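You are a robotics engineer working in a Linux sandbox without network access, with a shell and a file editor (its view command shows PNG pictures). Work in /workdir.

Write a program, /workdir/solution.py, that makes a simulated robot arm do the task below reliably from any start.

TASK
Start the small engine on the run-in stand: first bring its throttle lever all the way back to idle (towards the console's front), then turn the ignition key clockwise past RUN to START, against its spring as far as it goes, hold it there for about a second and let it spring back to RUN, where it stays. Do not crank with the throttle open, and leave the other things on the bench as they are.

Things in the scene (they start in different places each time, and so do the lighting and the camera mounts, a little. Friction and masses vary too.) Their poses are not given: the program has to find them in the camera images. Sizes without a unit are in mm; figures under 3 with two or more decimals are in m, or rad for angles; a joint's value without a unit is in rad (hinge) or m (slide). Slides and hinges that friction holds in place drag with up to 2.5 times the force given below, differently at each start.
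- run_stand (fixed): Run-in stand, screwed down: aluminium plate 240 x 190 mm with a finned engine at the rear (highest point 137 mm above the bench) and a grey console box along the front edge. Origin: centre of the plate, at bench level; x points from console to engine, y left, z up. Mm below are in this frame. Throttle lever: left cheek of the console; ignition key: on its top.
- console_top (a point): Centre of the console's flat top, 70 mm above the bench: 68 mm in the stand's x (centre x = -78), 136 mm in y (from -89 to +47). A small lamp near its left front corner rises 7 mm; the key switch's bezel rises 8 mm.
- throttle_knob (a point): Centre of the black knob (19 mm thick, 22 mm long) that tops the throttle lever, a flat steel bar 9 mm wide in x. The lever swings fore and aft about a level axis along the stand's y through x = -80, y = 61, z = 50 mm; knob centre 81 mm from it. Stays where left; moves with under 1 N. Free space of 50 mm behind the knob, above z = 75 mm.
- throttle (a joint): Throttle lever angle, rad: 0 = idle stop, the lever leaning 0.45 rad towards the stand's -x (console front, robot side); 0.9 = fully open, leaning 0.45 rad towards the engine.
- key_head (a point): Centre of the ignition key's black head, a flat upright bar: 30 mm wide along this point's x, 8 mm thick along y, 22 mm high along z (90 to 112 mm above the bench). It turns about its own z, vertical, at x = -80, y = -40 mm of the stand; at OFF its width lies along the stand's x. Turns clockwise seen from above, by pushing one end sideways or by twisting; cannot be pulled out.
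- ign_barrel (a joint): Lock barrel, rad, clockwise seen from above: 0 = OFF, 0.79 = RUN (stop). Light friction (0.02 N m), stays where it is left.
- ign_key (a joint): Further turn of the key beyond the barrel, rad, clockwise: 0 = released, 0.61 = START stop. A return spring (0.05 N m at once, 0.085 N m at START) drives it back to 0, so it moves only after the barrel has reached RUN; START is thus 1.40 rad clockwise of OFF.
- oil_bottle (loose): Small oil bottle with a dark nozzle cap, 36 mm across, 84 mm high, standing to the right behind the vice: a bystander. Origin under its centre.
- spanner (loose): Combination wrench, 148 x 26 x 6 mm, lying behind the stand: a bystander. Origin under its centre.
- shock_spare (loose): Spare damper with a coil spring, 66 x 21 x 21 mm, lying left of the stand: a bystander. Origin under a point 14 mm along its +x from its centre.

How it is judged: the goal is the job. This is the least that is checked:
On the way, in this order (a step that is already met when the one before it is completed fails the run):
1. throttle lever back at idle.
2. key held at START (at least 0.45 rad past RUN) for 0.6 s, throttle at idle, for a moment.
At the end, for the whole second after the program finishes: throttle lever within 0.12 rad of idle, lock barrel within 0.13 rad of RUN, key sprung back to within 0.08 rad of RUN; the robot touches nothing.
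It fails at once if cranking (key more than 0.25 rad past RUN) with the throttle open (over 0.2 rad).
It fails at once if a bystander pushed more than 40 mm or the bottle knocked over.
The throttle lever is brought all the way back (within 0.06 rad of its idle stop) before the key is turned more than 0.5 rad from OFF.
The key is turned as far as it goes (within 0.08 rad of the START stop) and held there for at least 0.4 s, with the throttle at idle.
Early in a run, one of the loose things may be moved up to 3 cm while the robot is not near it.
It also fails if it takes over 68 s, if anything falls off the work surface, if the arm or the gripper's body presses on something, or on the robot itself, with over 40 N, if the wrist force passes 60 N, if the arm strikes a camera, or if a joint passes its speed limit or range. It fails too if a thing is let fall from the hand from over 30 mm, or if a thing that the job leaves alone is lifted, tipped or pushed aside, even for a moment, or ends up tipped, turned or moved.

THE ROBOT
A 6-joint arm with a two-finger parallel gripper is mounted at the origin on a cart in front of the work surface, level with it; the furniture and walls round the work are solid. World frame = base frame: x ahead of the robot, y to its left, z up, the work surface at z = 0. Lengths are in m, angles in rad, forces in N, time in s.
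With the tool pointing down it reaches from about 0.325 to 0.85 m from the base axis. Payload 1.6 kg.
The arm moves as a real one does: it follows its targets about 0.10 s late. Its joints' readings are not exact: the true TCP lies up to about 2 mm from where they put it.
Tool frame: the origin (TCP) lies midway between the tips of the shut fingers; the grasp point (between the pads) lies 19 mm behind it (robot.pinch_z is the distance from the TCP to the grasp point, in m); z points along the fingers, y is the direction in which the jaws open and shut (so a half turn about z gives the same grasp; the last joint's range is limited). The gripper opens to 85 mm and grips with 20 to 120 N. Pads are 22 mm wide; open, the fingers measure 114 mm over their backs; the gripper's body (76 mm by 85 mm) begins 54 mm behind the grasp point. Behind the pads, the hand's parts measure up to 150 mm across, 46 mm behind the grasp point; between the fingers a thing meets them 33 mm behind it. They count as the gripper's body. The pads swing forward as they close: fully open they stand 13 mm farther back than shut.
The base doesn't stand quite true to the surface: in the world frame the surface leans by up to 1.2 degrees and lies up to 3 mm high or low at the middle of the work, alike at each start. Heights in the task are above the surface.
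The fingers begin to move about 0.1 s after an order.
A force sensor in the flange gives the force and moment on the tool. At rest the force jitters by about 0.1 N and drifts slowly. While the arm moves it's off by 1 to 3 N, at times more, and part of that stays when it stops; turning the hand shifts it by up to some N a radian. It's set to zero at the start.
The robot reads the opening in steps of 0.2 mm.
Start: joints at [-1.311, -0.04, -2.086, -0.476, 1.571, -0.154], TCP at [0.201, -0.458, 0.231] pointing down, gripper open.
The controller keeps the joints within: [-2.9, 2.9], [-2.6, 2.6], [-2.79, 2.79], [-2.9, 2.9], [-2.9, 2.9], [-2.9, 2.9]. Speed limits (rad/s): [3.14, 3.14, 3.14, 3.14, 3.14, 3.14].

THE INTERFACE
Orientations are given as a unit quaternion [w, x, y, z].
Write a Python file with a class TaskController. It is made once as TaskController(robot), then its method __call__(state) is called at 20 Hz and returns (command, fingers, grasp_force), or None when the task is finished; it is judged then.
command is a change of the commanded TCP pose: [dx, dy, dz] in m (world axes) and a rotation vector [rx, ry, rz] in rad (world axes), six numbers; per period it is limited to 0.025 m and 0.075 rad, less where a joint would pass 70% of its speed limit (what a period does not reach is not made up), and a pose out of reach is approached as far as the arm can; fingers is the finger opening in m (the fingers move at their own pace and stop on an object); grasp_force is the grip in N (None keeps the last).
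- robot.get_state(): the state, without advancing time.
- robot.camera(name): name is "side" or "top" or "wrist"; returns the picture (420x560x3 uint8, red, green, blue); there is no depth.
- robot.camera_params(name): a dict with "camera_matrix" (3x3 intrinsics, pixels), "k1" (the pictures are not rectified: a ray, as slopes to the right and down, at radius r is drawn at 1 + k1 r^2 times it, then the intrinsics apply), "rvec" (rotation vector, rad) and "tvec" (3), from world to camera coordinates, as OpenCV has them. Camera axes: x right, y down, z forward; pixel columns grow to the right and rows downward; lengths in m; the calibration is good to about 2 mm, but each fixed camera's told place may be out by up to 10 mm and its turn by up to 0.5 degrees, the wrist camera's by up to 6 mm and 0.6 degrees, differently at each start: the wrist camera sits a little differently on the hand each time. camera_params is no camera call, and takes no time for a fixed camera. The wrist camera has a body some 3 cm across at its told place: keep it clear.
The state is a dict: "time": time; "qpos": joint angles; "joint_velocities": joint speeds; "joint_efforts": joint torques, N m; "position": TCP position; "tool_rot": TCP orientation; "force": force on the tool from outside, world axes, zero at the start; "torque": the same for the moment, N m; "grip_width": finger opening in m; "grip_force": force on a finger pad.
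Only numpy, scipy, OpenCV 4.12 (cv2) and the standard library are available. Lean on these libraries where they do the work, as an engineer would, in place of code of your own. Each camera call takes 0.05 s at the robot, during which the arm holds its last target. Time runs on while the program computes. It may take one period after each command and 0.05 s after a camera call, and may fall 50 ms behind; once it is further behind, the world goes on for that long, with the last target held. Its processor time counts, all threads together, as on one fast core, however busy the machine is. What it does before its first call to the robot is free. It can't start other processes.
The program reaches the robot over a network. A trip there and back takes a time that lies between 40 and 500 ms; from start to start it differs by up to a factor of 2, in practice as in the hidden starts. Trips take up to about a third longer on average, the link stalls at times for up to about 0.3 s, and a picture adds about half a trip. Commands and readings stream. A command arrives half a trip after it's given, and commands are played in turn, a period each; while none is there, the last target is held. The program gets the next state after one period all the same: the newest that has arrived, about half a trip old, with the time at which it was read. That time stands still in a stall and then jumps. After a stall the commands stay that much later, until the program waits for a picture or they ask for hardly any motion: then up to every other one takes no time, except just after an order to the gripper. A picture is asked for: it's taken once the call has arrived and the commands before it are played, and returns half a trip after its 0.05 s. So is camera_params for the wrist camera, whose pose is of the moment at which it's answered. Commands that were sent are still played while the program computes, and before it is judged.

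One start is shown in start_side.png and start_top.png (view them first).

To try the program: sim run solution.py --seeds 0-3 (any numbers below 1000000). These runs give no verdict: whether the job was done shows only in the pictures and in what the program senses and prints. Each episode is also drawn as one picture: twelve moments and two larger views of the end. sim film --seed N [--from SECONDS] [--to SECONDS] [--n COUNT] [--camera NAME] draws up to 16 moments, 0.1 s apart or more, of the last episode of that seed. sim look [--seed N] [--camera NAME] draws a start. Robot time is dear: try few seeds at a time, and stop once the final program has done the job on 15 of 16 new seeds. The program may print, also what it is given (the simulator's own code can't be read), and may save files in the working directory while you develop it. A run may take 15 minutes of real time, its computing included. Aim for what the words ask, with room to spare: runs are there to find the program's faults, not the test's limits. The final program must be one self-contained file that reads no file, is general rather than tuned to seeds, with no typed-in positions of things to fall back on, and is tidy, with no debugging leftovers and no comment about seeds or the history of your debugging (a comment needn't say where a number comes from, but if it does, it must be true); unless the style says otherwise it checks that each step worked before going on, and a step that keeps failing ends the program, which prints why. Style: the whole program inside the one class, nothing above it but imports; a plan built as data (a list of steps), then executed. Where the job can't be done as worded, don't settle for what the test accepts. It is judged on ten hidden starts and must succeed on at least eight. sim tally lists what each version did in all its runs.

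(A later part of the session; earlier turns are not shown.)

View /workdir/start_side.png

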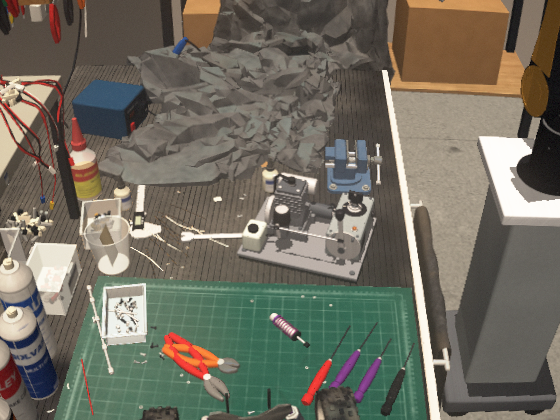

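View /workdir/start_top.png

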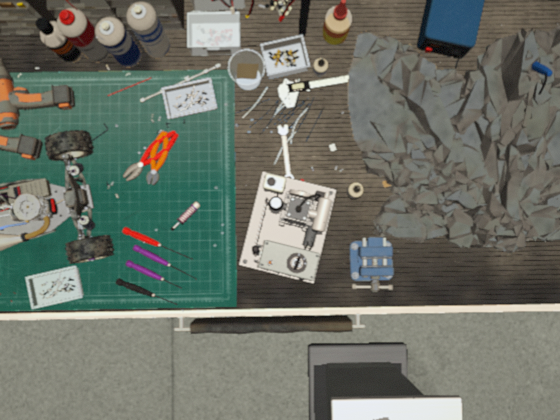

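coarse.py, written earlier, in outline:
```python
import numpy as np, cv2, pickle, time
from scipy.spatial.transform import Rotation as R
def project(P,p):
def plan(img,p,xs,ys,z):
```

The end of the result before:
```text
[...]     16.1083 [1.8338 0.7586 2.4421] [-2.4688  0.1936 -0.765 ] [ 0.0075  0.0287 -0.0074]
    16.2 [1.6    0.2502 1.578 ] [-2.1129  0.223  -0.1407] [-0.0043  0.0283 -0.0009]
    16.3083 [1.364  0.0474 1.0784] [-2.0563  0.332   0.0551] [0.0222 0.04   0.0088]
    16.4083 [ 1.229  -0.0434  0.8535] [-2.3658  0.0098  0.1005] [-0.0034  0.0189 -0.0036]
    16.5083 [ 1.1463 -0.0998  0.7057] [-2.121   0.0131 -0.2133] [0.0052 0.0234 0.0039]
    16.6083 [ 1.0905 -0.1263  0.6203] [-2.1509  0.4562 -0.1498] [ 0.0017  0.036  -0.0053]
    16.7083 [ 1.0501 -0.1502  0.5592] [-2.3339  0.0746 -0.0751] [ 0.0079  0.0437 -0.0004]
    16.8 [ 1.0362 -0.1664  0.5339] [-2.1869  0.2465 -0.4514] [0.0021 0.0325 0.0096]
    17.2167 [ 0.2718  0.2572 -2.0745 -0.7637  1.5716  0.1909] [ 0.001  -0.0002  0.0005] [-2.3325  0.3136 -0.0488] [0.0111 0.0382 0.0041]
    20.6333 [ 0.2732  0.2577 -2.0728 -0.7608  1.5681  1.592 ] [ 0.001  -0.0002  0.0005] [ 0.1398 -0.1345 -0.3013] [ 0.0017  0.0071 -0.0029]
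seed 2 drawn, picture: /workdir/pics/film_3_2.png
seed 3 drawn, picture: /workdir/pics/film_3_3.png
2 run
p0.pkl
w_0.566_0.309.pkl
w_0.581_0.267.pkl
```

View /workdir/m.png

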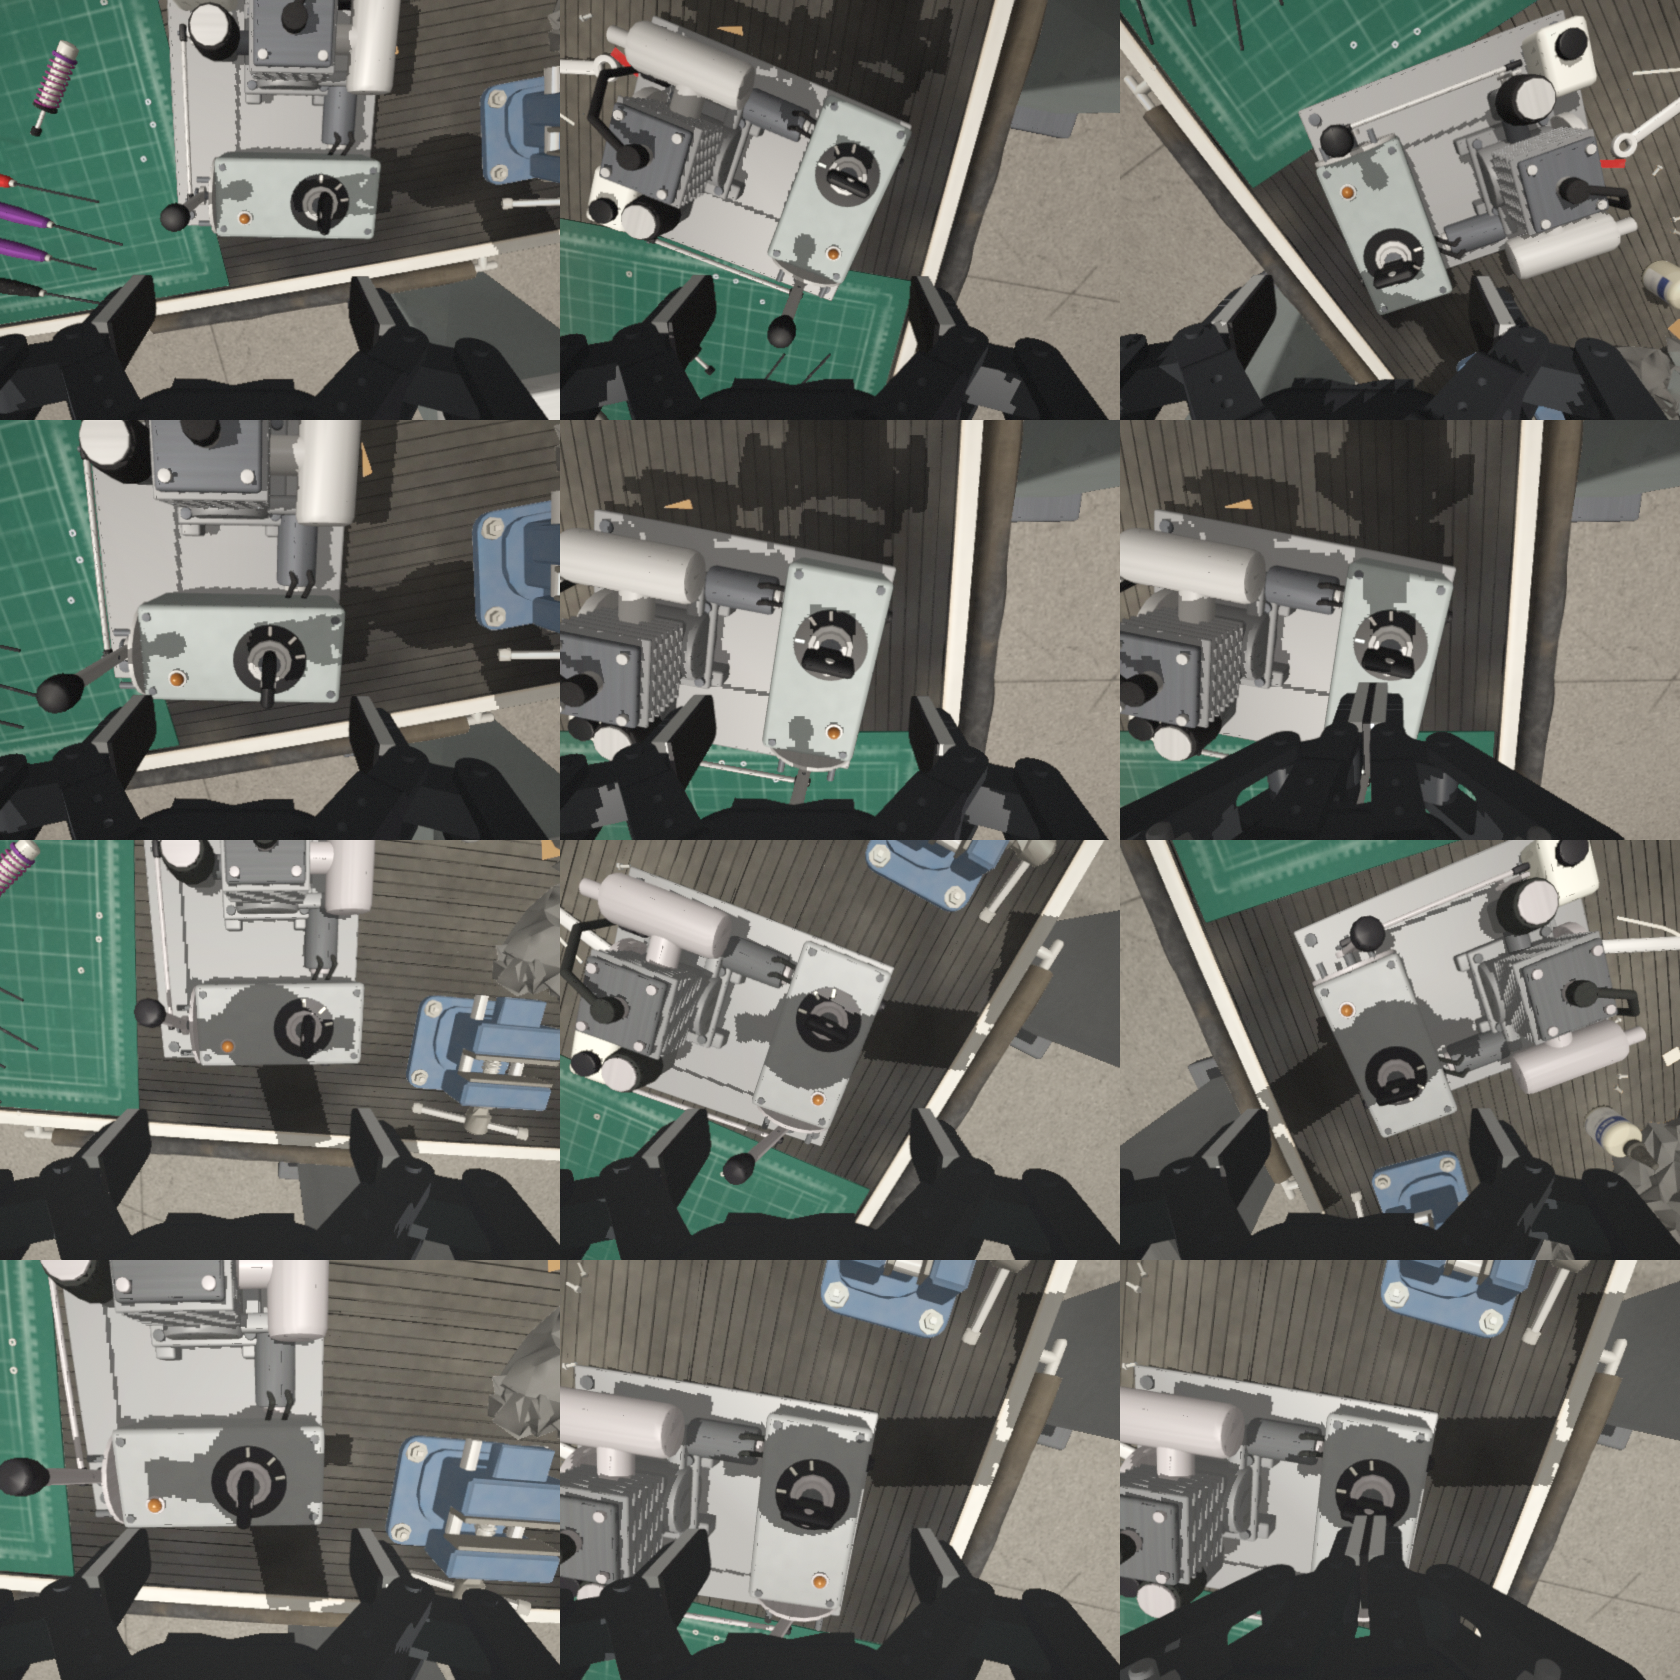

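```bash
cd /workdir; cat > rect.py <<'E'
from coarse import *
import glob
o=[]
for f in sorted(glob.glob('d/w_*')):
    (x,y,a),D,s=pickle.load(open(f,'rb')); row=[]
    for im,p,st in D[:4]:
        xs=np.arange(-.02,-.14,-.00025); ys=np.arange(.09,-.11,-.00025)
        X,Y=np.meshgrid(xs,ys,indexing='ij')
        P=np.c_[X.ravel(),Y.ravel(),np.full(X.size,.07)]@R.from_rotvec([0,0,a]).as_matrix().T+[x,y,0]
        r=cv2.remap(im,project(P,p).reshape(*X.shape,2).astype(np.float32),None,cv2.INTER_CUBIC)
        row.append(r)
        Rc=R.from_rotvec(np.ravel(p['rvec'])).as_matrix(); c=-Rc.T@np.ravel(p['tvec']);Rt=R.from_quat(st['tool_rot'],scalar_first=True).as_matrix()
        print(np.round(Rt.T@(c-st['position'])*1e3,2),R.from_matrix(Rt.T@Rc.T).as_rotvec().round(4))
    o.append(np.vstack(row))
cv2.imwrite('m.png',np.hstack(o)[...,::-1])
E
python rect.py
```

View /workdir/m.png

```text
[  72.19   10.97 -141.37] [-0.2242 -0.2239  1.5603]
[  72.19   10.97 -141.39] [-0.2242 -0.2239  1.5603]
[  72.2    10.97 -141.38] [-0.2242 -0.2239  1.5603]
[  72.19   10.97 -141.38] [-0.2242 -0.2239  1.5603]
[  72.2    10.99 -141.38] [-0.2242 -0.2239  1.5603]
[  72.2    10.98 -141.37] [-0.2242 -0.2239  1.5603]
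[  72.19   10.99 -141.37] [-0.2242 -0.2239  1.5604]
[  72.2    10.98 -141.36] [-0.2242 -0.2239  1.5603]
```

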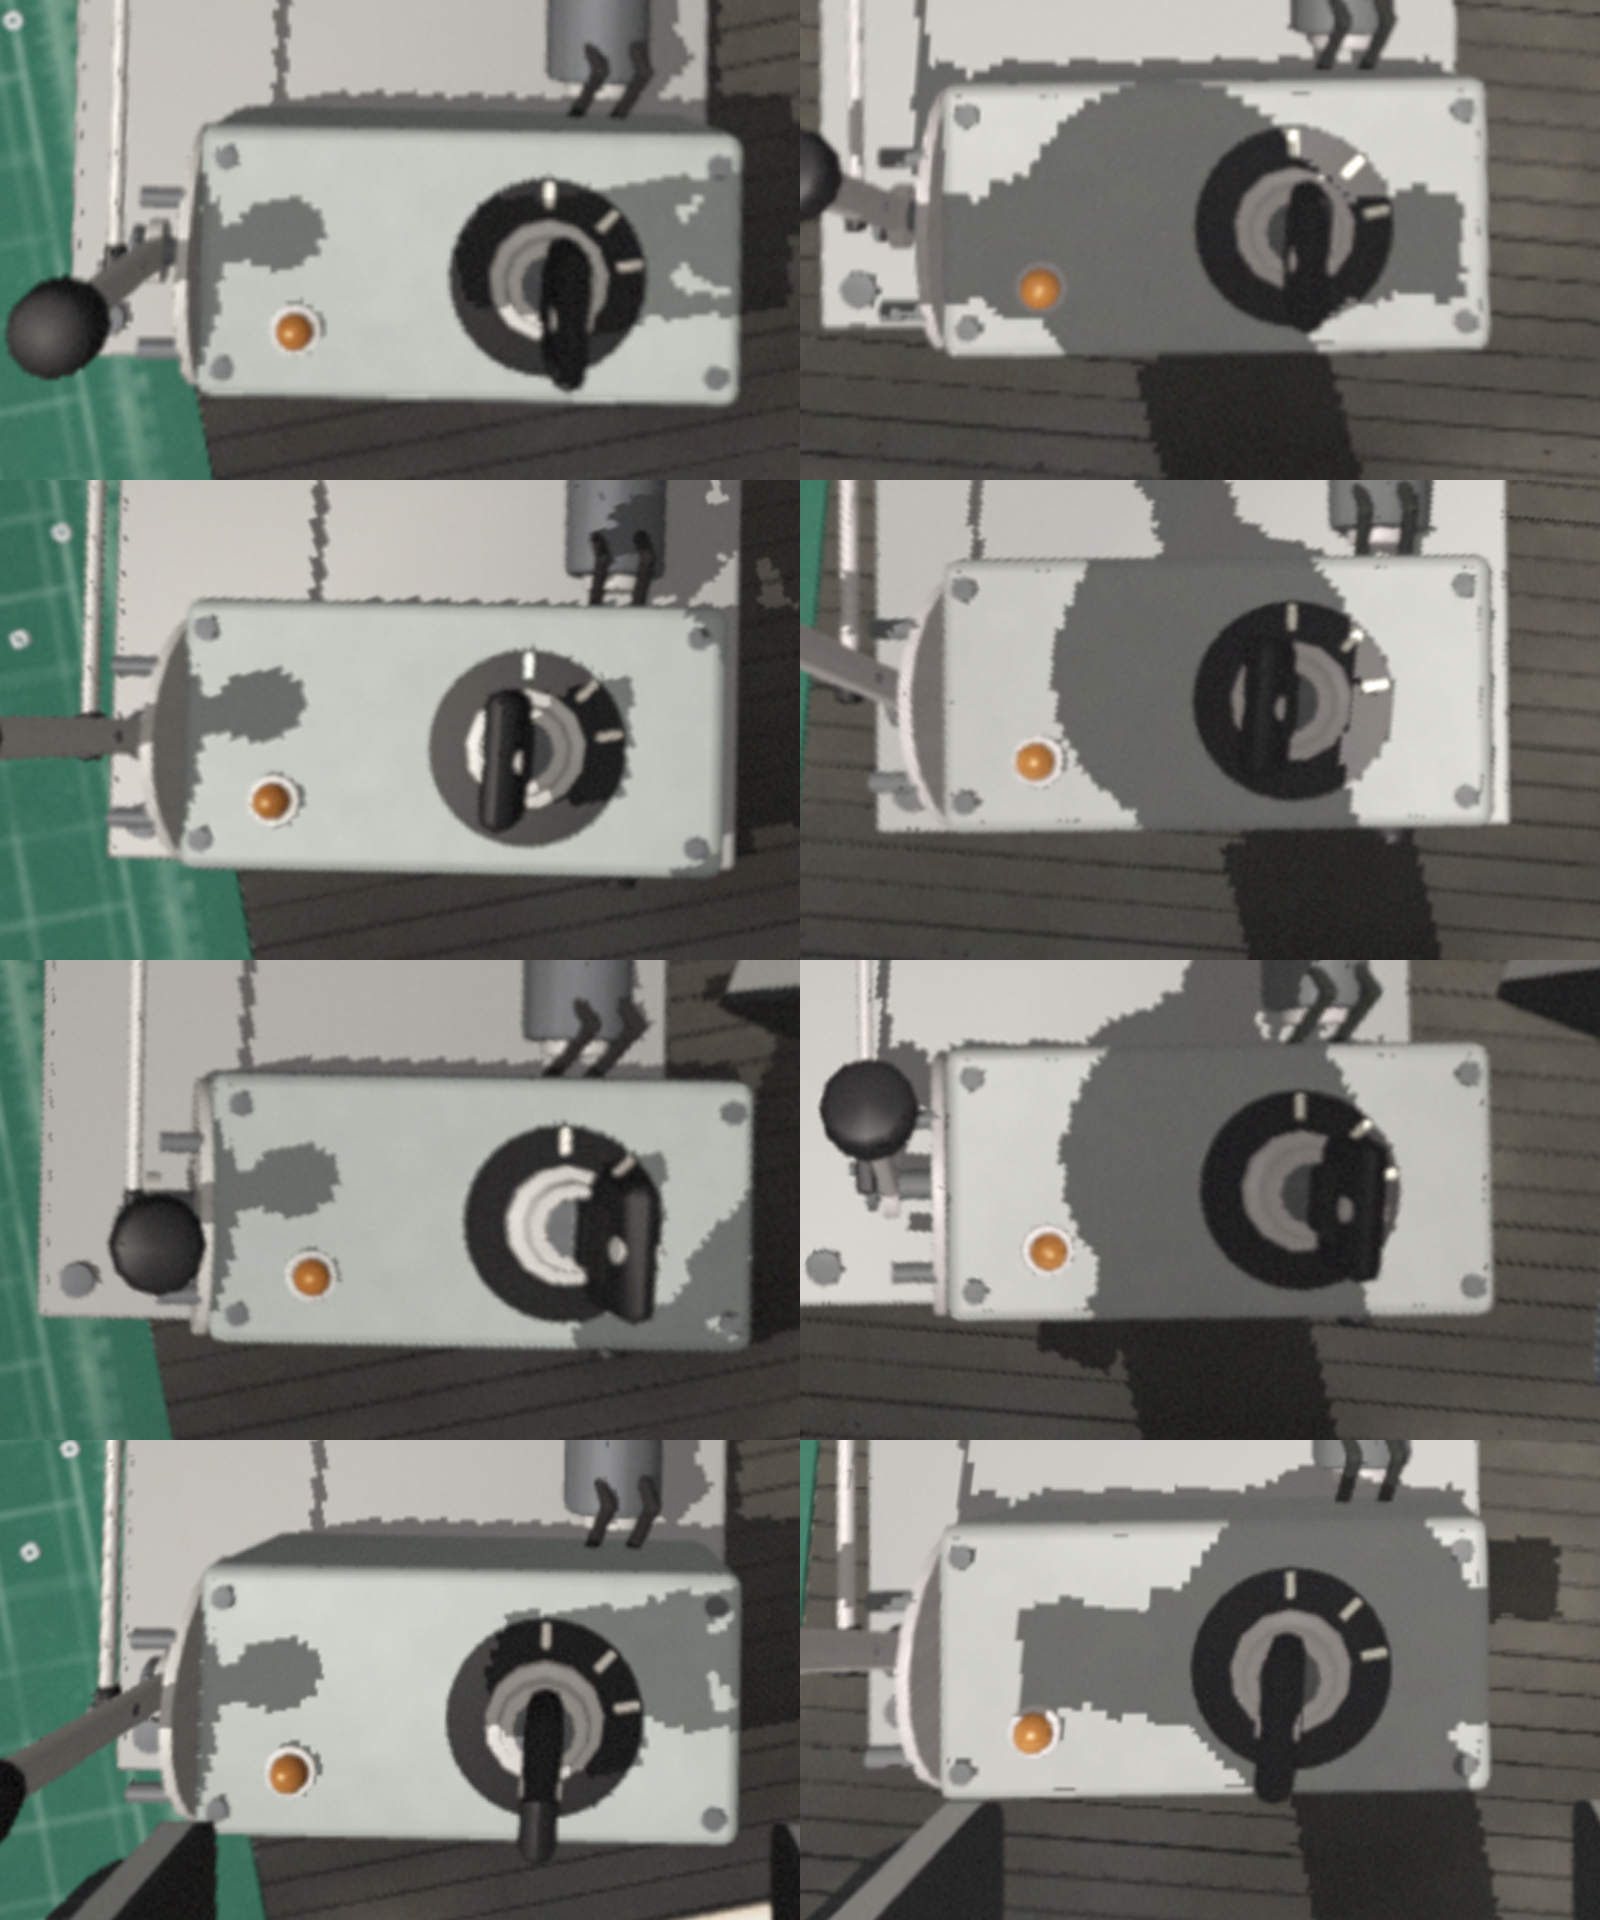

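```bash
cd /workdir; cat > solution.py <<'E'
import cv2
import numpy as np
from scipy.optimize import least_squares
from scipy.spatial.transform import Rotation


class TaskController:
    """Starts the engine on the run-in stand: throttle to idle, key to START, key back to RUN.

    The top camera finds the stand roughly. Three wrist pictures then fix its pose together
    with the wrist camera's mount. The stops of the lever and the key are found by feel.
    A pose is a pair (Rotation, position); points are in the stand's frame unless said otherwise.
    """

    PERIOD = 0.05
    TIME_LIMIT = 64.0

    # The stand's shape.
    PLATE_HALF = (0.120, 0.095)
    DIAL = np.array([-0.080, -0.040, 0.071])    # dark disc round the key switch
    DIAL_RADIUS = 0.025
    LAMP = np.array([-0.094, 0.023, 0.074])
    PIVOT = np.array([-0.080, 0.061, 0.050])
    LEVER_LENGTH = 0.081
    LEVER_LEAN = 0.45
    LEVER_OPEN = 0.9
    KNOB_RADIUS = 0.0095
    KEY_TOP = 0.112
    KEY_HALF_THICKNESS = 0.004
    KEY_RUN = 0.79
    KEY_START = 1.40

    # How the hand works on it.
    PAD_HALF_WIDTH = 0.011
    TRAVEL_Z = 0.30
    CLEAR_Z = 0.175
    PUSH_Z = 0.115
    GRIP_Z = 0.091
    KEY_OPENING = 0.042
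    GRIP_FORCE = 25.0
    LEVER_STOP_FORCE = 6.0
    KEY_STOP_TORQUE = 0.22
    BUMP_FORCE = 15.0
    HOLD_TIME = 1.0

    class StepFailed(Exception):
        """A step did not have its effect; the message says why."""

    def __init__(self, robot):
        self.robot = robot
        self.state = None
        self.position = self.rotation = None    # commanded TCP pose, world frame
        self.opening = 0.085
        self.stand = None                       # stand -> world
        self.mount = None                       # wrist camera -> tool
        self.lens = None
        self.key_angle = 0.0                    # clockwise from OFF
        self.plan = [
            # (name, action, tries)
            ("find the stand", self.find_stand, 3),
            ("move over the console", self.move_over_console, 2),
            ("measure the console", self.measure_console, 2),
            ("bring the throttle to idle", self.close_throttle, 3),
            ("crank the engine", self.crank, 2),
            ("leave the key at RUN", self.leave_key_at_run, 2),
        ]
        self.program = self.execute()

    def __call__(self, state):
        self.state = state
        command = next(self.program, None)
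        return None if command is None else (command, self.opening, self.GRIP_FORCE)

    def execute(self):
        """Runs the plan. Actions are generators that yield one command per period."""
        self.position, self.rotation = self.tcp_position(), self.tcp_rotation()
        for name, action, tries in self.plan:
            for attempt in range(1, tries + 1):
                try:
                    yield from action()
                    break
                except self.StepFailed as failure:
                    print(f"{name}, try {attempt} of {tries}: {failure}")
                    yield from self.withdraw()
                    if attempt == tries or self.state["time"] > self.TIME_LIMIT:
                        print(f"Stopped: could not {name}.")
                        return
        print("Done: throttle at idle, engine cranked, key at RUN.")

    def require(self, condition, reason):
        if not condition:
            raise self.StepFailed(reason)

    # ---------------------------------------------------------------- steps

    def find_stand(self):
        yield from self.wait(self.PERIOD)
        params = self.robot.camera_params("top")
        score, x, y, yaw = self.match_plate(self.robot.camera("top"), params)
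        self.require(score > 0.35, f"no stand in the top picture (best match {score:.2f})")
        self.stand = (Rotation.from_rotvec([0, 0, yaw]), np.array([x, y, 0.0]))

        self.lens = self.robot.camera_params("wrist")
        self.state = self.robot.get_state()
        self.mount = self.compose(self.invert(self.tcp_pose()), self.camera_pose(self.lens))

    def move_over_console(self):
        """Swings round the base, high above the bench."""
        start = self.position
        goal = self.to_world(self.DIAL)
        bearing = np.linspace(np.arctan2(start[1], start[0]), np.arctan2(goal[1], goal[0]), 25)
        radius = np.linspace(np.hypot(*start[:2]), np.hypot(*goal[:2]), 25)
        height = np.interp(np.arange(25), [0, 6], [start[2], self.TRAVEL_Z])
        path = np.c_[radius * np.cos(bearing), radius * np.sin(bearing), height]
        yield from self.follow(path[1:], self.hand_rotation(-1.2), speed=0.5)
        yield from self.settle()
        self.require(np.linalg.norm(self.position - path[-1]) < 0.02, "the arm did not get there")

    def measure_console(self):
        """Turning the hand between the pictures tells the camera's offset from the stand's."""
        sightings = []
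        for camera_xy, yaw in [((-0.065, -0.045), -1.2), ((-0.075, -0.020), 0.0),
                               ((-0.070, 0.010), 1.2)]:
            image, tool = yield from self.look(camera_xy, yaw)
            pixels = self.find_landmarks(image, tool)
            if pixels is not None:
                sightings.append((tool, pixels))
        self.require(len(sightings) == 3, f"dial and lamp seen in {len(sightings)} of 3 pictures")
        stand, mount, error = self.fit_stand(sightings)
        self.require(error < 1.5, f"the pictures disagree by {error:.1f} pixels")
        self.stand, self.mount = stand, mount

    def close_throttle(self):
        """Sweeps the shut fingers over the lever's whole travel until they feel the idle stop."""
        reach = self.KNOB_RADIUS + self.PAD_HALF_WIDTH
        start_x = self.knob(self.LEVER_OPEN)[0] + reach + 0.009
        stop_x = self.knob(0.0)[0] + reach
        y = self.PIVOT[1]

        self.opening = 0.0
        yield from self.move([start_x, y, self.CLEAR_Z], 0.0)
        yield from self.settle()
        self.require(self.state["grip_width"] < 0.004, "the fingers did not shut")
        yield from self.move([start_x, y, self.PUSH_Z], 0.0, speed=0.08, guarded=True)
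        yield from self.move([stop_x + 0.006, y, self.PUSH_Z], 0.0, speed=0.06, guarded=True)
        felt = yield from self.push_until_stop(self.stand[0].apply([-1.0, 0, 0]), 0.013)
        yield from self.move([stop_x + 0.010, y, self.PUSH_Z], 0.0, speed=0.05)
        yield from self.move([stop_x + 0.010, y, self.CLEAR_Z], 0.0)
        self.require(felt, "the idle stop was not felt")

        # From in front, the black knob shows against the bright plate.
        self.opening = self.KEY_OPENING
        angle = self.read_throttle(*(yield from self.look((-0.135, y), 0.0)))
        self.require(angle is not None, "the throttle knob is not in the picture")
        self.require(abs(angle) < 0.06, f"the lever stands {angle:.2f} rad from idle")

    def crank(self):
        """Turns the key to its START stop, holds it there and lets it spring back."""
        yield from self.grip_key(self.key_angle)
        free_force = yield from self.average("force")
        free_torque = (yield from self.average("torque"))[2]

        def resistance():
            return self.state["torque"][2] - free_torque

        yield from self.turn_key(self.KEY_START - 0.08, free_force)
        while self.key_angle < self.KEY_START + 0.2:
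            if resistance() > self.KEY_STOP_TORQUE:
                break
            lead = self.key_angle + self.hand_yaw()
            yield self.key_command(0.006 if lead < 0.04 else 0.0, free_force)

        held = []
        for _ in range(round(self.HOLD_TIME / self.PERIOD)):
            yield self.key_command(0.0, free_force)
            held.append(resistance())
        angle, torque = -self.hand_yaw(), np.median(held)
        yield from self.release_key()
        self.require(torque > 0.7 * self.KEY_STOP_TORQUE,
                     f"the START stop was not felt ({torque:.2f} N m at {angle:.2f} rad)")
        self.require(angle > self.KEY_START - 0.08, f"the key stuck at {angle:.2f} rad")

    def leave_key_at_run(self):
        """Checks the key from straight above, and sets it right if it has swung past RUN."""
        angle = self.read_key(*(yield from self.look(self.DIAL[:2], -self.KEY_RUN)))
        if abs(angle - self.KEY_RUN) > 0.08:
            yield from self.grip_key(float(np.clip(angle, 0.0, self.KEY_RUN)))
            yield from self.turn_key(self.KEY_RUN + 0.05, (yield from self.average("force")))
            yield from self.release_key()
            angle = self.read_key(*(yield from self.look(self.DIAL[:2], -self.KEY_RUN)))
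        self.require(abs(angle - self.KEY_RUN) <= 0.08, f"the key stands at {angle:.2f} rad")

    # ---------------------------------------------------------------- handling the key

    def grip_key(self, angle):
        self.key_angle = angle
        self.opening = self.KEY_OPENING
        yield from self.move([*self.DIAL[:2], self.CLEAR_Z], -angle)
        yield from self.move([*self.DIAL[:2], self.GRIP_Z], -angle, speed=0.08, guarded=True)
        yield from self.settle()
        yield from self.move([*self.DIAL[:2], self.GRIP_Z], -angle)
        self.free_force = yield from self.average("force")
        yield from self.move_fingers(0.0, 0.8)
        width = self.state["grip_width"]
        self.require(abs(width - 2 * self.KEY_HALF_THICKNESS) < 0.004,
                     f"the fingers stopped at {1000 * width:.1f} mm, not on the key")

    def turn_key(self, angle, free_force):
        for share in self.ramp(abs(angle - self.key_angle) / 0.7, angle - self.key_angle):
            yield self.key_command(share, free_force)

    def key_command(self, turn, free_force):
        """Turns the hand clockwise, giving way to side forces so as to stay on the key's axis."""
        side = (self.state["force"] - free_force) * [1, 1, 0]
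        size = np.linalg.norm(side)
        self.require(size < 40.0, f"the key pushes the hand aside with {size:.0f} N")
        give = side / max(size, 1e-9) * np.clip(size - 4.0, 0.0, 15.0) * 5e-6
        self.key_angle += turn
        return self.command(give, [0, 0, -turn])

    def release_key(self):
        """Opens slowly, so that the spring brings the key back without a jolt."""
        yield from self.move_fingers(self.KEY_OPENING, 1.0)
        self.key_angle = min(self.key_angle, self.KEY_RUN)
        self.require(self.state["grip_width"] > self.KEY_OPENING - 0.004, "the fingers did not open")
        yield from self.rise()

    # ---------------------------------------------------------------- motion

    def command(self, shift, turn=(0.0, 0.0, 0.0)):
        self.position = self.position + shift
        self.rotation = Rotation.from_rotvec(turn) * self.rotation
        return np.r_[shift, turn]

    def ramp(self, duration, total=1.0):
        """Per-period shares of a total, starting and ending softly."""
        count = int(np.ceil(max(duration, 0.15) / self.PERIOD))
        return total * np.diff((1 - np.cos(np.linspace(0, np.pi, count + 1))) / 2)

    def follow(self, points, rotation, speed, guarded=False):
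        """Moves through world points; a guarded move fails if the hand bumps into something."""
        path = np.vstack([self.position, points])
        distance = np.r_[0.0, np.cumsum(np.linalg.norm(np.diff(path, axis=0), axis=1))]
        turn = (rotation * self.rotation.inv()).as_rotvec()
        duration = np.pi / 2 * max(distance[-1] / speed, np.linalg.norm(turn) / 1.35)
        free_force = np.array(self.state["force"])
        done = 0.0
        for share in self.ramp(duration):
            done += share
            point = np.array([np.interp(done * distance[-1], distance, axis) for axis in path.T])
            yield self.command(point - self.position, turn * share)
            force = np.linalg.norm(self.state["force"] - free_force)
            self.require(not guarded or force < self.BUMP_FORCE, f"bumped with {force:.0f} N")

    def move(self, point, yaw, speed=0.25, guarded=False):
        yield from self.follow([self.to_world(point)], self.hand_rotation(yaw), speed, guarded)

    def rise(self):
        lift = max(self.stand[1][2] + self.CLEAR_Z - self.position[2], 0.0)
        yield from self.follow([self.position + [0, 0, lift]], self.rotation, speed=0.15)

    def withdraw(self):
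        """After a failure: lets go of the key, if it is held, and lifts the hand clear."""
        if self.stand is None:
            return
        if self.to_stand(self.position)[2] < self.KEY_TOP - 0.005:
            yield from self.move_fingers(self.KEY_OPENING, 1.0)
            self.key_angle = min(self.key_angle, self.KEY_RUN)
        yield from self.rise()
        yield from self.settle()

    def push_until_stop(self, direction, travel):
        """Creeps on until the force rises, never far ahead of the position last reported."""
        yield from self.wait(0.3)
        free_force = yield from self.average("force")
        start = self.position
        deadline = self.state["time"] + 8.0
        while (self.position - start) @ direction < travel and self.state["time"] < deadline:
            if (free_force - self.state["force"]) @ direction > self.LEVER_STOP_FORCE:
                return True
            lead = (self.position - self.tcp_position()) @ direction
            yield self.command(direction * (0.00025 if lead < 0.002 else 0.0))
        return False

    def move_fingers(self, opening, duration):
        """Ramps the finger order, then waits until the fingers have moved and come to rest."""
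        first = self.state["grip_width"]
        for self.opening in np.linspace(first, opening, round(duration / self.PERIOD)):
            yield np.zeros(6)
        widths = yield from self.readings("grip_width", 3)
        for _ in range(30):
            if abs(widths[-1] - first) > 0.002 and np.ptp(widths[-3:]) < 0.0003:
                break
            widths += yield from self.readings("grip_width", 1)

    def wait(self, duration):
        for _ in range(round(duration / self.PERIOD)):
            yield np.zeros(6)

    def settle(self):
        """Waits for the free arm to rest, then takes its readings as the commanded pose."""
        for _ in range(50):
            yield np.zeros(6)
            near = (np.linalg.norm(self.tcp_position() - self.position) < 0.003
                    and (self.tcp_rotation() * self.rotation.inv()).magnitude() < 0.01)
            if near and np.abs(self.state["joint_velocities"]).max() < 0.006:
                break
        self.position, self.rotation = self.tcp_position(), self.tcp_rotation()

    def readings(self, field, count):
        """Holds still for the next few fresh readings of a state field."""
        values = []
        while len(values) < count:
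            time = self.state["time"]
            yield np.zeros(6)
            if self.state["time"] > time:
                values.append(self.state[field])
        return values

    def average(self, field):
        return np.mean((yield from self.readings(field, 4)), axis=0)

    def look(self, camera_xy, yaw):
        """Puts the wrist camera above a point; returns its picture and the tool's pose."""
        offset = self.stand[0].inv().apply(self.hand_rotation(yaw).apply(self.mount[1]))
        yield from self.move([*(camera_xy - offset[:2]), self.CLEAR_Z], yaw)
        yield from self.settle()
        image = self.robot.camera("wrist")
        self.state = self.robot.get_state()
        return image, self.tcp_pose()

    # ---------------------------------------------------------------- geometry

    @staticmethod
    def compose(outer, inner):
        return outer[0] * inner[0], outer[0].apply(inner[1]) + outer[1]

    @staticmethod
    def invert(pose):
        return pose[0].inv(), -pose[0].inv().apply(pose[1])

    def tcp_position(self):
        return np.array(self.state["position"])

    def tcp_rotation(self):
        return Rotation.from_quat(np.roll(self.state["tool_rot"], -1))

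    def tcp_pose(self):
        return self.tcp_rotation(), self.tcp_position()

    def to_world(self, point):
        return self.stand[0].apply(point) + self.stand[1]

    def to_stand(self, point):
        return self.stand[0].inv().apply(point - self.stand[1])

    def hand_rotation(self, yaw):
        """Fingers down; at yaw 0 the jaws shut along the stand's y."""
        return self.stand[0] * Rotation.from_euler("xz", [np.pi, yaw])

    def hand_yaw(self):
        x, y, _ = (self.stand[0].inv() * self.tcp_rotation()).apply([1.0, 0, 0])
        return np.arctan2(y, x)

    def knob(self, angle):
        lean = angle - self.LEVER_LEAN
        return self.PIVOT + self.LEVER_LENGTH * np.array([np.sin(lean), 0.0, np.cos(lean)])

    def camera_pose(self, params):
        return self.invert((Rotation.from_rotvec(np.ravel(params["rvec"])), np.ravel(params["tvec"])))

    def wrist_camera(self, tool):
        """The wrist camera's pose in the stand's frame."""
        return self.compose(self.invert(self.stand), self.compose(tool, self.mount))

    def project(self, points, camera, lens):
        points = np.asarray(points, float)
        rotation, shift = self.invert(camera)
        pixels, _ = cv2.projectPoints(points.reshape(-1, 3), rotation.as_rotvec(), shift,
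                                      np.asarray(lens["camera_matrix"], float),
                                      np.array([lens["k1"], 0.0, 0.0, 0.0]))
        return pixels.reshape(*points.shape[:-1], 2)

    def sample(self, image, points, camera, lens):
        """The image's values at a two-dimensional array of points in space."""
        pixels = self.project(points, camera, lens).astype(np.float32)
        return cv2.remap(image, pixels, None, cv2.INTER_LINEAR, borderMode=cv2.BORDER_REPLICATE)

    @staticmethod
    def grid(xs, ys, z):
        x, y = np.meshgrid(xs, ys, indexing="ij")
        return np.dstack([x, y, np.full_like(x, z)])

    @staticmethod
    def rings(centre, radii, count):
        """Level circles round a point, as an array [direction, radius]."""
        angle = np.linspace(0, 2 * np.pi, count, endpoint=False)
        direction = np.c_[np.cos(angle), np.sin(angle), np.zeros(count)]
        return centre + direction[:, None, :] * np.asarray(radii)[None, :, None]

    # ---------------------------------------------------------------- vision

    @staticmethod
    def log_grey(image):
        """Brightness on a scale on which an edge is as strong in shadow as in light."""
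        return np.log(cv2.cvtColor(image, cv2.COLOR_RGB2GRAY).astype(np.float32) + 10)

    def match_plate(self, image, params):
        """Searches the arm's reach for the bright plate; returns (score, x, y, yaw)."""
        step, half = 0.003, 58
        xs, ys = np.arange(0.2, 1.0, step), np.arange(-0.5, 0.8, step)
        bench = self.sample(image.min(axis=2).astype(np.float32), self.grid(xs, ys, 0.02),
                            self.camera_pose(params), params)
        offsets = np.arange(-half, half + 1) * step
        cells = self.grid(offsets, offsets, 0.0)
        matches = []
        for yaw in np.arange(-1.2, 1.21, 0.04):
            x, y, _ = np.moveaxis(cells @ Rotation.from_rotvec([0, 0, yaw]).as_matrix(), 2, 0)
            outside = np.maximum(abs(x) - self.PLATE_HALF[0], abs(y) - self.PLATE_HALF[1])
            template = (outside < 0).astype(np.float32)
            template[(x > -0.03) & (x < 0.10) & (abs(y) < 0.07)] = 0.5      # the engine
            template[np.hypot(x - self.DIAL[0], y - self.DIAL[1]) < self.DIAL_RADIUS] = 0.3
            template[outside >= 0.02] = template[outside < 0.02].mean()
            scores = cv2.matchTemplate(bench, template, cv2.TM_CCOEFF_NORMED)
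            _, score, _, (column, row) = cv2.minMaxLoc(scores)
            matches.append((score, xs[row + half], ys[column + half], yaw))
        return max(matches)

    def find_landmarks(self, image, tool):
        """Pixels of the centres of the dial and the lamp, or None."""
        camera = self.wrist_camera(tool)
        dial = self.find_dial(self.log_grey(image), camera)
        if dial is None:
            return None
        lamp = self.find_lamp(image, camera, dial + self.LAMP - self.DIAL)
        return None if lamp is None else self.project([dial, lamp], camera, self.lens)

    def find_dial(self, grey, camera):
        """A dark disc is sought in the console's plane; a circle is then fitted to its rim."""
        step = 0.001
        offsets = np.arange(-70, 71) * step
        cells = self.grid(offsets, offsets, 0.0) + self.DIAL
        radius = np.linalg.norm(self.grid(offsets[40:-40], offsets[40:-40], 0.0), axis=2)
        rim = radius - self.DIAL_RADIUS
        template = (np.sign(rim) * (abs(rim) < 0.005)).astype(np.float32)
        template[rim < 0] *= template[rim > 0].sum() / -template[rim < 0].sum()
        scores = cv2.matchTemplate(self.sample(grey, cells, camera, self.lens), template, cv2.TM_CCORR)
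        column, row = cv2.minMaxLoc(scores)[3]
        centre = cells[row + 30, column + 30]

        for span in (0.004, 0.002):
            radii = self.DIAL_RADIUS + np.arange(-span, span, 0.0001)
            points = self.rings(centre, radii, 90)
            profiles = cv2.GaussianBlur(self.sample(grey, points, camera, self.lens), (15, 1), 3)
            slope = np.gradient(profiles, axis=1)
            edge = points[np.arange(90), slope.argmax(axis=1), :2][slope.max(axis=1) > 0.01]
            if len(edge) < 45:
                return None
            fit = least_squares(
                lambda circle: 1000 * (np.linalg.norm(edge - circle[:2], axis=1) - circle[2]),
                [*centre[:2], self.DIAL_RADIUS], loss="cauchy", f_scale=0.25, x_scale=0.001)
            centre = np.r_[fit.x[:2], self.DIAL[2]]
        return centre if np.sum(abs(fit.fun) < 0.5) >= 45 else None

    def find_lamp(self, image, camera, expected):
        """The centre of the orange spot near the expected place."""
        offsets = np.arange(-40, 41) * 0.0004
        cells = self.grid(offsets, offsets, 0.0) + expected
        patch = self.sample(image, cells, camera, self.lens).astype(np.float32)
        orange = patch[..., 0] - patch[..., 2]
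        orange -= np.median(orange)
        if orange.max() < 30:
            return None
        spot = (orange > 0.45 * orange.max()).astype(np.uint8)
        outlines, _ = cv2.findContours(spot, cv2.RETR_EXTERNAL, cv2.CHAIN_APPROX_NONE)
        hull = cv2.convexHull(max(outlines, key=cv2.contourArea))
        return cells[cv2.fillConvexPoly(np.zeros_like(spot), hull, 1) > 0].mean(axis=0)

    def fit_stand(self, sightings):
        """Fits the stand's pose and the camera's mount; returns both and the worst pixel error."""
        # Expected sizes of the corrections: stand shift, stand turn, mount shift, mount turn.
        spread = np.r_[0.03, 0.03, 0.004, 0.008, 0.008, 0.1, [0.0035] * 3, [0.006] * 3]
        pixel_noise = 0.4

        def corrected(pose, change):
            return self.compose(pose, (Rotation.from_rotvec(change[3:]), change[:3]))

        def poses(scaled):
            change = scaled * spread
            return corrected(self.stand, change[:6]), corrected(self.mount, change[6:])

        def pixel_errors(scaled):
            stand, mount = poses(scaled)
            points = stand[0].apply([self.DIAL, self.LAMP]) + stand[1]
            return np.ravel([self.project(points, self.compose(tool, mount), self.lens) - pixels
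                             for tool, pixels in sightings])

        fit = least_squares(lambda scaled: np.r_[pixel_errors(scaled) / pixel_noise, scaled],
                            np.zeros(12))
        return *poses(fit.x), abs(pixel_errors(fit.x)).max()

    def read_throttle(self, image, tool):
        """The lever angle at which a dark ball best fits the picture, or None."""
        grey, camera = self.log_grey(image), self.wrist_camera(tool)
        angles = np.arange(-0.15, self.LEVER_OPEN + 0.15, 0.01)
        contrasts = []
        for angle in angles:
            radii = self.KNOB_RADIUS + np.array([-0.002, -0.001, 0.001, 0.002])
            rim = self.sample(grey, self.rings(self.knob(angle), radii, 32), camera, self.lens)
            contrasts.append(np.minimum(rim @ [-0.5, -0.5, 0.5, 0.5], 1.0).mean())
        return angles[np.argmax(contrasts)] if max(contrasts) > 0.3 else None

    def read_key(self, image, tool):
        """The key's angle, from the long edges of its head as seen from straight above."""
        grey, camera = self.log_grey(image), self.wrist_camera(tool)
        across = np.arange(-0.006, 0.0061, 0.00025)
        bar = self.grid(np.linspace(-0.009, 0.009, 19), across, self.KEY_TOP - 0.004)
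        angles = np.arange(-0.3, self.KEY_START + 0.3, 0.01)
        strengths = []
        for angle in angles:
            points = bar @ Rotation.from_rotvec([0, 0, angle]).as_matrix() + [*self.DIAL[:2], 0]
            slope = np.gradient(self.sample(grey, points, camera, self.lens).mean(axis=0))
            strengths.append(slope[across > 0.002].max() - slope[across < -0.002].min())
        return angles[np.argmax(strengths)]
E
cat > off.py <<'E'
import pickle,glob,time,numpy as np,cv2
from solution import *
np.set_printoptions(precision=2,suppress=True,linewidth=150)
o=[]
for f in sorted(glob.glob('d/w_*')):
    (x,y,a),D,s=pickle.load(open(f,'rb')); c=TaskController(None)
    c.stand=(Rotation.from_rotvec([0,0,a]),np.array([x,y,0.])); c.lens=D[0][1]; c.state=D[0][2]
    c.mount=c.compose(c.invert(c.tcp_pose()),c.camera_pose(c.lens)); S=[]
    for im,p,st in D[:5]:
        c.state=st; t=time.process_time(); S.append((c.tcp_pose(),c.find_landmarks(im,c.tcp_pose())));print(S[-1][1].ravel(),time.process_time()-t)
    for sub in (S,S[:3]):
        t=time.process_time();st,m,e=c.fit_stand(sub); print('key',(st[0].apply(c.DIAL)+st[1])*1e3,st[0].as_rotvec()*1e3,'mount',(m[1]-c.mount[1])*1e3,(c.mount[0].inv()*m[0]).as_rotvec()*1e3,e,time.process_time()-t)
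    c.stand,c.mount=st,m; row=[]
    for (im,p,st),(tool,_) in zip(D[:3],S):
        print(c.read_throttle(im,tool),c.read_key(im,tool))
        r=c.sample(im,c.grid(np.arange(-.02,-.14,-.00025),np.arange(.09,-.11,-.00025),.07),c.wrist_camera(tool),c.lens)
        px=lambda x,y:(round((.09-y)/.00025),round((-.02-x)/.00025))
        cv2.rectangle(r,px(-.112,-.089),px(-.044,.047),(255,0,0)); cv2.circle(r,px(-.08,-.04),100,(255,0,0)); row.append(r)
    o.append(np.vstack(row))
cv2.imwrite('m.png',np.hstack(o)[...,::-1])
E
python off.py
```

View /workdir/m.png

```text
[319.28 202.93 243.79 218.46] 0.07216606199999998
[286.99 175.17 272.84 254.23] 0.039590263000000014
[273.26 256.73 226.96 192.14] 0.03277938399999991
[269.21 240.28 176.   259.27] 0.03293425999999999
[270.26 225.87 273.34 313.13] 0.029152156999999956
key [474.05 280.89  71.24] [  -2.47   -0.23 -216.4 ] mount [4.83 0.74 0.15] [-1.52 -5.46 -2.86] 0.32343094801962025 0.14916551600000005
key [473.92 280.8   70.69] [  -1.55   -0.31 -217.51] mount [ 4.11 -0.12 -0.25] [ 1.67 -2.17 -1.03] 0.21363941778713524 0.0673738479999999
0.5100000000000006 0.010000000000000286
0.5200000000000006 0.09000000000000036
0.5100000000000006 0.08000000000000035
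[303.27 187.79 227.09 206.34] 0.02755676799999973
[268.15 180.06 257.48 259.68] 0.024928592000000194
[275.71 236.   226.33 170.18] 0.024513902999999893
[248.54 222.74 154.09 245.48] 0.021196305000000137
[252.09 235.3  259.34 321.98] 0.023293374999999727
key [508.1  226.78  72.35] [ 0.96  0.76 93.25] mount [0.86 1.45 1.01] [-3.1  -1.62  0.71] 0.38197497075691444 0.09202766900000015
key [508.12 226.62  71.56] [ 1.43  0.62 93.99] mount [0.51 1.06 0.44] [-0.71  0.37  0.43] 0.17781092489695993 0.07315394600000058
0.7500000000000008 0.08000000000000035
0.7400000000000008 0.07000000000000034
0.7600000000000008 0.05000000000000032
```

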